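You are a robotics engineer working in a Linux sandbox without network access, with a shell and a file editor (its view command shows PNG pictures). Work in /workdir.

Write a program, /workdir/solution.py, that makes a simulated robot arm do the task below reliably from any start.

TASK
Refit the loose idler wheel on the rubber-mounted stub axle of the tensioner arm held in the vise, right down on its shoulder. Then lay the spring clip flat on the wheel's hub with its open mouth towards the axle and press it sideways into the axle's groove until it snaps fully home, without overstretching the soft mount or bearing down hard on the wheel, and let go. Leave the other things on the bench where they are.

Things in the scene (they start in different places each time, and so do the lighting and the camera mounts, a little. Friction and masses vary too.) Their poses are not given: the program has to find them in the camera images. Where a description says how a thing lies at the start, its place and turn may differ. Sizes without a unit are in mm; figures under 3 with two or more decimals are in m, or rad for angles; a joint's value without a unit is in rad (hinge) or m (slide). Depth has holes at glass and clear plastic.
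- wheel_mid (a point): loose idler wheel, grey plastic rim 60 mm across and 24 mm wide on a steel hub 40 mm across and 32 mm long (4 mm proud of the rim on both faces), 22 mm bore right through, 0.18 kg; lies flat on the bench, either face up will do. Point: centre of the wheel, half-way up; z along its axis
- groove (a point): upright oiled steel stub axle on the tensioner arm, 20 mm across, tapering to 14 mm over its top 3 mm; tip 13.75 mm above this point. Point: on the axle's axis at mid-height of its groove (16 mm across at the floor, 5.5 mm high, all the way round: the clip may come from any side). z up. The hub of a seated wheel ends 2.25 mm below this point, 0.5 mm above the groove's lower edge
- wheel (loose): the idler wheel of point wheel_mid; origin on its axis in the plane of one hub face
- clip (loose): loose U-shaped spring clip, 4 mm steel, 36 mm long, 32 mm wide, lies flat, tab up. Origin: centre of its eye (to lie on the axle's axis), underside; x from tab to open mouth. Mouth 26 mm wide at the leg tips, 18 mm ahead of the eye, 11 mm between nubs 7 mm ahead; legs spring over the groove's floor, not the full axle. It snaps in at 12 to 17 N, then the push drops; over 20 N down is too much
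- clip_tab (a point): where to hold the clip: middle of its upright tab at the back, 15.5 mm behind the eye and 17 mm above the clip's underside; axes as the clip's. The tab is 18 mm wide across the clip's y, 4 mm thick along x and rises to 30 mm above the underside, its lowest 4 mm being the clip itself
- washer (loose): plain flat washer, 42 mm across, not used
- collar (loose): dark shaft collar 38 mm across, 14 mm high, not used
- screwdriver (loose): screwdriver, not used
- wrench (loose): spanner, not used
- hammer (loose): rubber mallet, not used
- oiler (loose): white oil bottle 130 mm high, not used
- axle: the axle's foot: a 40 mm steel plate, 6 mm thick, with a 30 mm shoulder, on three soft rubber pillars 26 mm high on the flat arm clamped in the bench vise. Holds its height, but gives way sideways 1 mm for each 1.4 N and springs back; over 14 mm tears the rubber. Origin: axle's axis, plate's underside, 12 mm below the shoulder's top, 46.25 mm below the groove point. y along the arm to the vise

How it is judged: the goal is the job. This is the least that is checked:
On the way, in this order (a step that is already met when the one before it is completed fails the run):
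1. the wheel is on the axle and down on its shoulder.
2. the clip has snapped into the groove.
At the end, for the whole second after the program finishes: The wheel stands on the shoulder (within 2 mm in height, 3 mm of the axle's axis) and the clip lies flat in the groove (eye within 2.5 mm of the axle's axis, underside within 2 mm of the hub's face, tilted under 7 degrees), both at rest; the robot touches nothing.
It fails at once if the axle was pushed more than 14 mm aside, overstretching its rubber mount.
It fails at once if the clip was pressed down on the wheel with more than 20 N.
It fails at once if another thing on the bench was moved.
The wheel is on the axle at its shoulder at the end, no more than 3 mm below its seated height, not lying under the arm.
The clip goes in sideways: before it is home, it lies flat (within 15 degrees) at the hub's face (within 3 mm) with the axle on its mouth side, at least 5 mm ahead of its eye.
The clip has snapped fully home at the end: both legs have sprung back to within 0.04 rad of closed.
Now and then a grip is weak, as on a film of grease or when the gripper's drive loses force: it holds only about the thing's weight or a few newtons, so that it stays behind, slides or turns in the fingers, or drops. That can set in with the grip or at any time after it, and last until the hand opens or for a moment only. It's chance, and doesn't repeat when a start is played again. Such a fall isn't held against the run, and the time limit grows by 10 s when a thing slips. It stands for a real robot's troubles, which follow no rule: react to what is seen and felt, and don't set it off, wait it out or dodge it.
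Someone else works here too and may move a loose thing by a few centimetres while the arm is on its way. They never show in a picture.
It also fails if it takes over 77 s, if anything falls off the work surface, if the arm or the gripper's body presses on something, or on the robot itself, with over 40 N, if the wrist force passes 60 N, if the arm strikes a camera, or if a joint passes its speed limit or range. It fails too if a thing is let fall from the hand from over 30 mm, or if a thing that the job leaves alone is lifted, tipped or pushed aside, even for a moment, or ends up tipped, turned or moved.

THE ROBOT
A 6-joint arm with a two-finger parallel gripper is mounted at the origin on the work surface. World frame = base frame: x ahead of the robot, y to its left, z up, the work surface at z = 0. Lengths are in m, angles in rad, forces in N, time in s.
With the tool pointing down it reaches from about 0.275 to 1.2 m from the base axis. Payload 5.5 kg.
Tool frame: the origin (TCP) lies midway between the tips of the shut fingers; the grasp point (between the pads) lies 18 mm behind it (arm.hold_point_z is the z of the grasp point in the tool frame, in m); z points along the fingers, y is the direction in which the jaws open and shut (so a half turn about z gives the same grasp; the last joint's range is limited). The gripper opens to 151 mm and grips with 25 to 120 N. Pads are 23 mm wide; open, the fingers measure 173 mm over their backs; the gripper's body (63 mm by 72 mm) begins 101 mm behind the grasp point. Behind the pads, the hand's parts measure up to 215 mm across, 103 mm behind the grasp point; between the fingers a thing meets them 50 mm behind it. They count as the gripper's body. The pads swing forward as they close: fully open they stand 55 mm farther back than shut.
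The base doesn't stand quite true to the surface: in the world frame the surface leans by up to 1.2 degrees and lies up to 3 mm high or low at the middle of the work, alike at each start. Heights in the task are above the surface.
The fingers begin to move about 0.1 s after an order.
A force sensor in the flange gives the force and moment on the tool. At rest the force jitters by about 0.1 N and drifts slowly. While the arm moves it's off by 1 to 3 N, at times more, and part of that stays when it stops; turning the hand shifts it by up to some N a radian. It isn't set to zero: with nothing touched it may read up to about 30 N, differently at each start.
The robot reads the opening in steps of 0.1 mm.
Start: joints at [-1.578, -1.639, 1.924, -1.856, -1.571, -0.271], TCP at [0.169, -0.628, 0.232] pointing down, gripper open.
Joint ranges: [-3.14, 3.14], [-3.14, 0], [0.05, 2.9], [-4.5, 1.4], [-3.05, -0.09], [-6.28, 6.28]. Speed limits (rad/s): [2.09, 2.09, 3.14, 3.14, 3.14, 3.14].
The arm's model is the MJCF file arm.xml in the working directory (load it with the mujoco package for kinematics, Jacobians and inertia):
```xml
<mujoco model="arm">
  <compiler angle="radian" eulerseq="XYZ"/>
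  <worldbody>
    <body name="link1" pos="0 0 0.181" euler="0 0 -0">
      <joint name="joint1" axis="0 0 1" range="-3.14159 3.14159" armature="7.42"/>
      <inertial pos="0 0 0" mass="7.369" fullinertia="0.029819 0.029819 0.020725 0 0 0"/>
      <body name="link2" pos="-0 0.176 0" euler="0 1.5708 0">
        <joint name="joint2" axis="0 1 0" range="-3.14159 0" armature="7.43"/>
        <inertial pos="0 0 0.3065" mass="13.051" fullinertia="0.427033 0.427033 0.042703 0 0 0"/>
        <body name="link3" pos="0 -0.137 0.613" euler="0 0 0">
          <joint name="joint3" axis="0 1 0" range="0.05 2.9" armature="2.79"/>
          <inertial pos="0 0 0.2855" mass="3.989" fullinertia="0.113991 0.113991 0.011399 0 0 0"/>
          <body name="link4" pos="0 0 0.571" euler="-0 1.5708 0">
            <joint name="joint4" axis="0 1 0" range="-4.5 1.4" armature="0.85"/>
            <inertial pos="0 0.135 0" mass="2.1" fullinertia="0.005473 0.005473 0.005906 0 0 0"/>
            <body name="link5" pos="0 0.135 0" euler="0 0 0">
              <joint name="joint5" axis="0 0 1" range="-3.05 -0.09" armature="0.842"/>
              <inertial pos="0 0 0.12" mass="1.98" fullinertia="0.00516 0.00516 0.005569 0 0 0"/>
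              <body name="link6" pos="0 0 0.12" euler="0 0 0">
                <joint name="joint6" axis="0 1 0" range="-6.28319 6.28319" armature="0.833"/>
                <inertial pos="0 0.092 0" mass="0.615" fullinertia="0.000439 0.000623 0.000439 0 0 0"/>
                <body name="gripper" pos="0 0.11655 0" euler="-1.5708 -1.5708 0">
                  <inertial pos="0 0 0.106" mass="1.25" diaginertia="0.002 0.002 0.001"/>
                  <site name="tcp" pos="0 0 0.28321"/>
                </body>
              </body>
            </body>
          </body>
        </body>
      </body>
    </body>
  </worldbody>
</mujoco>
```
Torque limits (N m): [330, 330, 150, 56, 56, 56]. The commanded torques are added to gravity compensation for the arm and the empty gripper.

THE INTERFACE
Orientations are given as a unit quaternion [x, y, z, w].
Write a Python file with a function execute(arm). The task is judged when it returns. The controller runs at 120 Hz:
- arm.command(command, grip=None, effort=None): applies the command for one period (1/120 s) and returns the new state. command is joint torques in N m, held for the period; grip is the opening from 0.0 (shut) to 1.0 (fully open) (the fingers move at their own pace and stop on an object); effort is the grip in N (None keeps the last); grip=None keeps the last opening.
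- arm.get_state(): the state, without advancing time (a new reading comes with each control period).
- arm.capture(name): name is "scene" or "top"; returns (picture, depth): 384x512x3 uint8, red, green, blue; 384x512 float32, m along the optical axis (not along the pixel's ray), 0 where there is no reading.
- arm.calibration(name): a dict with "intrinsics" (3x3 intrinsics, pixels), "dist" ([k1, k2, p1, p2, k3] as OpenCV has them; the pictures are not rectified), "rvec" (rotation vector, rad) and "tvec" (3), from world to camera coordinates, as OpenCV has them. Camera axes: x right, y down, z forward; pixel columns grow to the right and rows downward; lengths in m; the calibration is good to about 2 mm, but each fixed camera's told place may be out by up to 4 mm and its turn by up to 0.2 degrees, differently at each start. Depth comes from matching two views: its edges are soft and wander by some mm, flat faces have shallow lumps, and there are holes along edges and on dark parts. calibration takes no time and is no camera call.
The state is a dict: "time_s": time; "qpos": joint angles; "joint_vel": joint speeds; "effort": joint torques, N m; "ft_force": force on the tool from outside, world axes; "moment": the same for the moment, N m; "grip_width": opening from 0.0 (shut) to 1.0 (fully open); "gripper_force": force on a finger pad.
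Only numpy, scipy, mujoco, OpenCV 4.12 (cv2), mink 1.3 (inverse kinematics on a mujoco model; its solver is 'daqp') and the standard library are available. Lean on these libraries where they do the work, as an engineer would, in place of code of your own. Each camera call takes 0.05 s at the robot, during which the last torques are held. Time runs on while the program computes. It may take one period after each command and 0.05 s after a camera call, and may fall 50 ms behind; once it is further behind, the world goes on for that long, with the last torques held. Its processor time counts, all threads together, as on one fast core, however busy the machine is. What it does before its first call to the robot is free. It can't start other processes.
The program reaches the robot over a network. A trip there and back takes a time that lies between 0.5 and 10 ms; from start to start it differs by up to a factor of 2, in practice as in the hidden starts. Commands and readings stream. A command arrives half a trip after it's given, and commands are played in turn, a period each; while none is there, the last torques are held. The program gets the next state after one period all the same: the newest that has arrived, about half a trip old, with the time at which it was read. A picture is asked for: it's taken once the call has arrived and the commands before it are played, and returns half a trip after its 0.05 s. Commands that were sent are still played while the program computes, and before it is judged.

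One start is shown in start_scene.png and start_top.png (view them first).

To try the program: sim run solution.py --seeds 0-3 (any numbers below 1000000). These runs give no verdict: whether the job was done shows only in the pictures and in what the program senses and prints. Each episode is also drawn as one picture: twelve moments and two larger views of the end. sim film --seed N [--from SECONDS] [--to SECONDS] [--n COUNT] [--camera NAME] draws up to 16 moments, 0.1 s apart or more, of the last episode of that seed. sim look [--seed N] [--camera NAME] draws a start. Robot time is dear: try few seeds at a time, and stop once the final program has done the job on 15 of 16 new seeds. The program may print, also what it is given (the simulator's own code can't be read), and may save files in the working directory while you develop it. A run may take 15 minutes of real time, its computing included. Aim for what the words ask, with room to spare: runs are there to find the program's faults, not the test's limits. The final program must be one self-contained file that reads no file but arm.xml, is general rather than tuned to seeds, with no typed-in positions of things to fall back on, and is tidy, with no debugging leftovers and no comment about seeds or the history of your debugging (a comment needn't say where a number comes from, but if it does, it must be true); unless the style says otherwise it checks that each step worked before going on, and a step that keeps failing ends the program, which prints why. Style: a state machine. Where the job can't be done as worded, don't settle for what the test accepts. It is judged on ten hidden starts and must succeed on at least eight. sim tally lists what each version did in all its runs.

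View /workdir/start_scene.png

View /workdir/start_top.png

```bash
cd /workdir; ls -la; sim --help; sim run --help; sim film --help; sim look --help; nproc; python -c "import matplotlib; print(1)"
```

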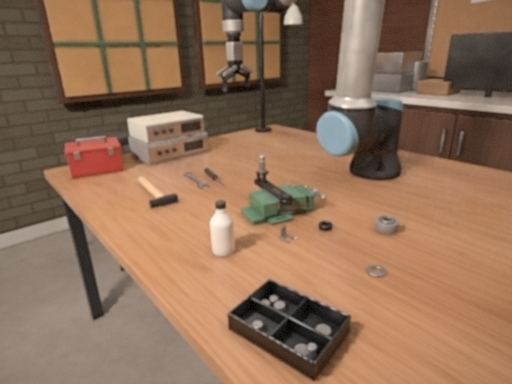

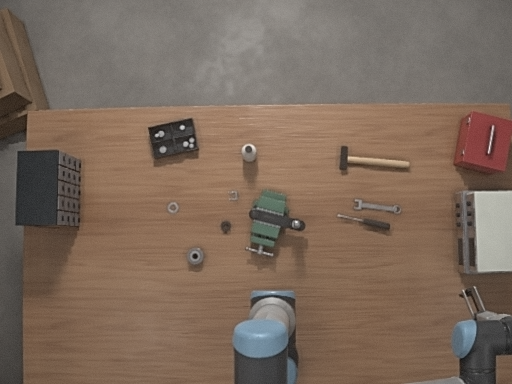

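```text
total 524
drwxr-xr-x  3 agent agent   4096 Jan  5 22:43 .
drwxr-xr-x 23 root  root    4096 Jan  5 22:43 ..
-rw-r--r--  1 agent agent   1917 Jan  1  1970 arm.xml
drwxr-xr-x  2 agent agent   4096 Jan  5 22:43 pics
-rw-r--r--  1 agent agent 254743 Jan  1  1970 start_scene.png
-rw-r--r--  1 agent agent 260258 Jan  1  1970 start_top.png
usage: sim [-h] {run,look,film,tally} ...

positional arguments:
  {run,look,film,tally}

options:
  -h, --help            show this help message and exit
usage: sim run [-h] [--seeds SEEDS] [--film] program

positional arguments:
  program

options:
  -h, --help     show this help message and exit
  --seeds SEEDS
  --film
usage: sim film [-h] [--seed SEED] [--from START] [--to STOP] [--n N]
                [--camera CAMERA]

options:
  -h, --help       show this help message and exit
  --seed SEED
  --from START
  --to STOP
  --n N
  --camera CAMERA
usage: sim look [-h] [--seed SEED] [--camera CAMERA]

options:
  -h, --help       show this help message and exit
  --seed SEED
  --camera CAMERA
4
Traceback (most recent call last):
  File "<string>", line 1, in <module>
    import matplotlib; print(1)
    ^^^^^^^^^^^^^^^^^
ModuleNotFoundError: No module named 'matplotlib'
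```

```bash
cd /workdir; mkdir -p data; cat > grab.py <<'E'
import numpy as np, pickle, time, os
def execute(arm):
    d={'cal':{n:arm.calibration(n) for n in('scene','top')},'scene':[],'top':[]}
    s=arm.get_state(); print(s, arm.hold_point_z, [a for a in dir(arm) if a[0]!='_'])
    for i in range(6):
        for n in('scene','top'):
            d[n].append(arm.capture(n))
            s=arm.command(np.zeros(6))
    print(s, d['cal'])
    k=len(os.listdir('data'))
    pickle.dump(d,open('data/g_%.5f.pkl'%d['cal']['top']['tvec'][0],'wb'))
E
time sim run grab.py --seeds 0-3; ls data pics; sim tally
```

```text
seed 0: ran (2.01 s)
  peaks (forces smoothed over 0.04 s; joint_speed as a share of its limit): {'wrist_N': 0.49, 'joint_speed': 0.0}
  printed:
    {'time_s': 0.0, 'qpos': array([-1.57800512, -1.63833056,  1.92515664, -1.85599155, -1.57080167,
           -0.27100299]), 'joint_vel': array([ 0.00169883, -0.00098401, -0.00343018, -0.00142703, -0.00283429,
           -0.00011167]), 'effort': array([ 4.31364053e-01, -4.06658439e+01, -4.71392710e+01, -4.51959383e+00,
            2.60986315e-02,  2.11024759e-03]), 'ft_force': array([  6.20509257,  11.91068006, -19.94939919]), 'moment': array([ 0.40841801, -0.02014993,  0.1161462 ]), 'gripper_force': 0.0, 'grip_width': 0.9996618037135279} -0.018 ['IKError', 'calibration', 'capture', 'command', 'get_state', 'hold_point_z']
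    {'time_s': 0.7083, 'qpos': array([-1.57799732, -1.63826588,  1.92510919, -1.85602766, -1.57072148,
           -0.27099721]), 'joint_vel': array([ 4.76350187e-04,  1.54838794e-04, -1.87821869e-04,  1.08712143e-03,
           -6.94158498e-05,  1.07009889e-04]), 'effort': array([ 4.26595423e-01, -4.06825166e+01, -4.71356223e+01, -4.51826954e+00,
            2.42387785e-02,  1.94987073e-03]), 'ft_force': array([  6.10004983,  11.73224956, -20.03173124]), 'moment': array([ 0.41291725, -0.02809536,  0.12679405]), 'gripper_force': 0.0, 'grip_width': 0.9996618037135279} {'scene': {'intrinsics': array([[350.9212541 ,   0.        , 258.63073705],
           [  0.        , 350.9212541 , 186.03324333],
           [  0.        ,   0.        ,   1.        ]]), 'dist': array([0.01689511, 0.        , 0.        , 0.        , 0.        ]), 'rvec': array([ 0.77883735,  2.17011834, -1.48528111]), 'tvec': array([ 0.43806672, -0.04267391,  1.35024026])}, 'top': {'intrinsics': array([[517.31182233,   0.        , 258.67284762],
           [  0.        , 517.31182233, 194.04149566],
           [  0.        ,   0.        ,   1.        ]]), 'dist': array([-0.1211003,  0.       ,  0.       ,  0.       ,  0.       ]), 'rvec': array([ 2.19396273, -2.16643714,  0.09196243]), 'tvec': array([0.01040968, 0.59692318, 1.89626145])}}
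seed 1: ran (2.01 s)
  peaks (forces smoothed over 0.04 s; joint_speed as a share of its limit): {'wrist_N': 0.49, 'joint_speed': 0.0}
  printed:
    {'time_s': 0.0, 'qpos': array([-1.57800372, -1.63832928,  1.9251547 , -1.85599294, -1.57080128,
           -0.2709993 ]), 'joint_vel': array([-0.00063805,  0.00066333, -0.00293177, -0.00016123,  0.00366852,
            0.00283694]), 'effort': array([ 4.32476941e-01, -4.06725736e+01, -4.71367310e+01, -4.51883169e+00,
            3.17696650e-02,  4.83652069e-03]), 'ft_force': array([  1.76941305, -11.36585576,  -5.14452069]), 'moment': array([ 0.03804448, -0.00424003,  0.03872864]), 'gripper_force': 0.0, 'grip_width': 0.9996618037135279} -0.018 ['IKError', 'calibration', 'capture', 'command', 'get_state', 'hold_point_z']
    {'time_s': 0.7083, 'qpos': array([-1.5780017 , -1.63826547,  1.9251084 , -1.85602513, -1.57072237,
           -0.27099759]), 'joint_vel': array([ 1.50828651e-04,  2.24369981e-03,  4.65436431e-04,  1.75436858e-03,
           -4.50604664e-05, -2.33904902e-03]), 'effort': array([ 4.31865843e-01, -4.06870799e+01, -4.71466613e+01, -4.50911119e+00,
            2.51856948e-02,  5.51930280e-03]), 'ft_force': array([  1.74568475, -11.33348612,  -5.33984993]), 'moment': array([ 0.02880718, -0.02141302,  0.02712929]), 'gripper_force': 0.0, 'grip_width': 0.9996618037135279} {'scene': {'intrinsics': array([[350.9212541 ,   0.        , 258.63073705],
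           [  0.        , 350.9212541 , 186.03324333],
           [  0.        ,   0.        ,   1.        ]]), 'dist': array([0.01689511, 0.        , 0.        , 0.        , 0.        ]), 'rvec': array([ 0.7696033 ,  2.21442783, -1.51028998]), 'tvec': array([ 0.47348565, -0.06464286,  1.33439907])}, 'top': {'intrinsics': array([[517.31182233,   0.        , 258.67284762],
           [  0.        , 517.31182233, 194.04149566],
           [  0.        ,   0.        ,   1.        ]]), 'dist': array([-0.1211003,  0.       ,  0.       ,  0.       ,  0.       ]), 'rvec': array([ 2.20263837, -2.1695774 ,  0.11191984]), 'tvec': array([-2.91731363e-04,  6.02287920e-01,  1.87833888e+00])}}
seed 2: ran (2.01 s)
  peaks (forces smoothed over 0.04 s; joint_speed as a share of its limit): {'wrist_N': 0.49, 'joint_speed': 0.0}
  printed:
    {'time_s': 0.0, 'qpos': array([-1.57800184, -1.63832923,  1.9251556 , -1.85599168, -1.5708028 ,
           -0.27099818]), 'joint_vel': array([-0.00105947, -0.00144655,  0.00210292,  0.00119868,  0.00203108,
           -0.0025965 ]), 'effort': array([ 4.31382489e-01, -4.06770973e+01, -4.71394715e+01, -4.51969614e+00,
            2.65642994e-02, -3.63928900e-03]), 'ft_force': array([ -0.46407738,  -4.32200773, -17.12297772]), 'moment': array([ 0.07781273, -0.26098055,  0.06534128]), 'gripper_force': 0.0, 'grip_width': 0.9996618037135279} -0.018 ['IKError', 'calibration', 'capture', 'command', 'get_state', 'hold_point_z']
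    {'time_s': 0.7083, 'qpos': array([-1.57799897, -1.63826815,  1.92510695, -1.85602652, -1.57072207,
           -0.27100002]), 'joint_vel': array([-6.95278965e-04,  5.09783192e-04,  4.02681310e-05, -2.80703363e-03,
           -1.71326055e-04,  5.82772092e-04]), 'effort': array([ 4.28909741e-01, -4.06806531e+01, -4.71398673e+01, -4.52039717e+00,
            2.57584100e-02,  6.42886138e-03]), 'ft_force': array([ -0.29741559,  -4.18183933, -17.26367021]), 'moment': array([ 0.07524879, -0.26701353,  0.0663644 ]), 'gripper_force': 0.0, 'grip_width': 0.9996618037135279} {'scene': {'intrinsics': array([[350.9212541 ,   0.        , 258.63073705],
           [  0.        , 350.9212541 , 186.03324333],
           [  0.        ,   0.        ,   1.        ]]), 'dist': array([0.01689511, 0.        , 0.        , 0.        , 0.        ]), 'rvec': array([ 0.71969913,  2.18160425, -1.51740507]), 'tvec': array([ 0.45282018, -0.01004398,  1.33492291])}, 'top': {'intrinsics': array([[517.31182233,   0.        , 258.67284762],
           [  0.        , 517.31182233, 194.04149566],
           [  0.        ,   0.        ,   1.        ]]), 'dist': array([-0.1211003,  0.       ,  0.       ,  0.       ,  0.       ]), 'rvec': array([ 2.17432998, -2.17033438,  0.06872242]), 'tvec': array([0.04410895, 0.58893262, 1.8798255 ])}}
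seed 3: ran (2.01 s)
  peaks (forces smoothed over 0.04 s; joint_speed as a share of its limit): {'wrist_N': 0.49, 'joint_speed': 0.0}
  printed:
    {'time_s': 0.0, 'qpos': array([-1.5780032 , -1.63832949,  1.9251542 , -1.85599184, -1.5707994 ,
           -0.27100004]), 'joint_vel': array([-0.00161599,  0.00175607,  0.00032378,  0.00187137, -0.00068414,
           -0.00180292]), 'effort': array([ 4.27087191e-01, -4.06846976e+01, -4.71406277e+01, -4.51393856e+00,
            2.89860265e-02, -6.78504300e-04]), 'ft_force': array([ 5.62526875e+00, -4.15712589e-03,  5.61388470e-01]), 'moment': array([-0.01318288, -0.07087965,  0.0527759 ]), 'gripper_force': 0.0, 'grip_width': 0.9996618037135279} -0.018 ['IKError', 'calibration', 'capture', 'command', 'get_state', 'hold_point_z']
    {'time_s': 0.7083, 'qpos': array([-1.57800119, -1.63826499,  1.9251072 , -1.85602494, -1.57072144,
           -0.27099565]), 'joint_vel': array([-0.00059239,  0.00236233,  0.00043159, -0.00011465, -0.00159134,
           -0.00054809]), 'effort': array([ 4.19013837e-01, -4.06926634e+01, -4.71404931e+01, -4.52131457e+00,
            3.12829461e-02,  2.63213753e-03]), 'ft_force': array([ 5.73243357, -0.1135142 ,  0.43258324]), 'moment': array([-0.0099198 , -0.07526511,  0.04137775]), 'gripper_force': 0.0, 'grip_width': 0.9996618037135279} {'scene': {'intrinsics': array([[350.9212541 ,   0.        , 258.63073705],
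           [  0.        , 350.9212541 , 186.03324333],
           [  0.        ,   0.        ,   1.        ]]), 'dist': array([0.01689511, 0.        , 0.        , 0.        , 0.        ]), 'rvec': array([ 0.73586516,  2.16768803, -1.54763307]), 'tvec': array([0.47184352, 0.00141878, 1.34210409])}, 'top': {'intrinsics': array([[517.31182233,   0.        , 258.67284762],
           [  0.        , 517.31182233, 194.04149566],
           [  0.        ,   0.        ,   1.        ]]), 'dist': array([-0.1211003,  0.       ,  0.       ,  0.       ,  0.       ]), 'rvec': array([ 2.20830374, -2.17579991,  0.0615099 ]), 'tvec': array([0.0031637 , 0.57641025, 1.92483153])}}
seed 0 drawn, picture: /workdir/pics/film_4_0.png
seed 1 drawn, picture: /workdir/pics/film_4_1.png
seed 2 drawn, picture: /workdir/pics/film_4_2.png
seed 3 drawn, picture: /workdir/pics/film_4_3.png
4 run
data:
g_-0.00029.pkl
g_0.00316.pkl
g_0.01041.pkl
g_0.04411.pkl

pics:
film_4_0.png
film_4_1.png
film_4_2.png
film_4_3.png
version 1, grab.py: 4 runs, on seeds 0-3; peak wrist force 0 N, highest fall 0 mm, largest shift of a thing to be left alone 0 mm
The program as it stands hasn't run.

real	0m15.387s
user	0m0.045s
sys	0m0.011s
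```

```bash
cd /workdir; cat > view.py <<'E'
import pickle,glob,numpy as np,cv2
rows=[];rows2=[]
for f in sorted(glob.glob('data/g_*.pkl')):
    d=pickle.load(open(f,'rb'))
    for n,rr,(x0,x1,y0,y1) in(('top',rows,(150,350,150,290)),('scene',rows2,(210,410,140,280))):
        c=d['cal'][n];R=cv2.Rodrigues(c['rvec'])[0];print(n,-R.T@c['tvec'])
        im=np.mean([a for a,b in d[n]],0); D=np.array([b for a,b in d[n]])
        print(' noise',np.median(np.std([a for a,b in d[n]],0)),np.median(D.std(0)[y0:y1,x0:x1]))
        dep=D.sum(0)/np.maximum((D>0).sum(0),1)
        u,v=np.meshgrid(np.arange(512.),np.arange(384.))
        r=cv2.undistortPoints(np.stack([u,v],-1).reshape(-1,1,2),c['intrinsics'],c['dist']).reshape(384,512,2)
        P=(np.dstack([r,np.ones((384,512))])*dep[...,None]-c['tvec'])@R
        h=cv2.applyColorMap(np.uint8(np.clip((P[...,2]+.015)/.1,0,1)*255),cv2.COLORMAP_TURBO);h[dep==0]=0
        rr.append(np.hstack([cv2.resize(np.uint8(im[y0:y1,x0:x1,::-1]),None,fx=4,fy=4,interpolation=cv2.INTER_CUBIC),cv2.resize(h[y0:y1,x0:x1],None,fx=4,fy=4,interpolation=0)]))
cv2.imwrite('v_top.png',np.vstack(rows[:3]));cv2.imwrite('v_scene.png',np.vstack(rows2[:3]))
E
python view.py
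```

View /workdir/v_top.png

View /workdir/v_scene.png

View /workdir/pics/film_4_1.png

```text
top [0.44033219 0.04051969 1.92233543]
 noise 1.8856180831641267 0.004713006
scene [1.14254868 0.71367763 0.44072098]
 noise 1.1055415967851334 0.0023766367
top [0.46581697 0.00924588 1.95452405]
 noise 1.8929694486000912 0.004864754
scene [1.14873499 0.71746729 0.43535081]
 noise 1.1055415967851334 0.0026179631
top [0.43864337 0.02063361 1.93891707]
 noise 1.9507833184532706 0.0048354995
scene [1.15924211 0.69350869 0.43826444]
 noise 1.1547005383792515 0.0023466295
top [0.43638963 0.01281549 1.92143983]
 noise 1.9148542155126762 0.0047883247
scene [1.13237446 0.71812809 0.43495552]
 noise 1.2133516482134197 0.002479152
```

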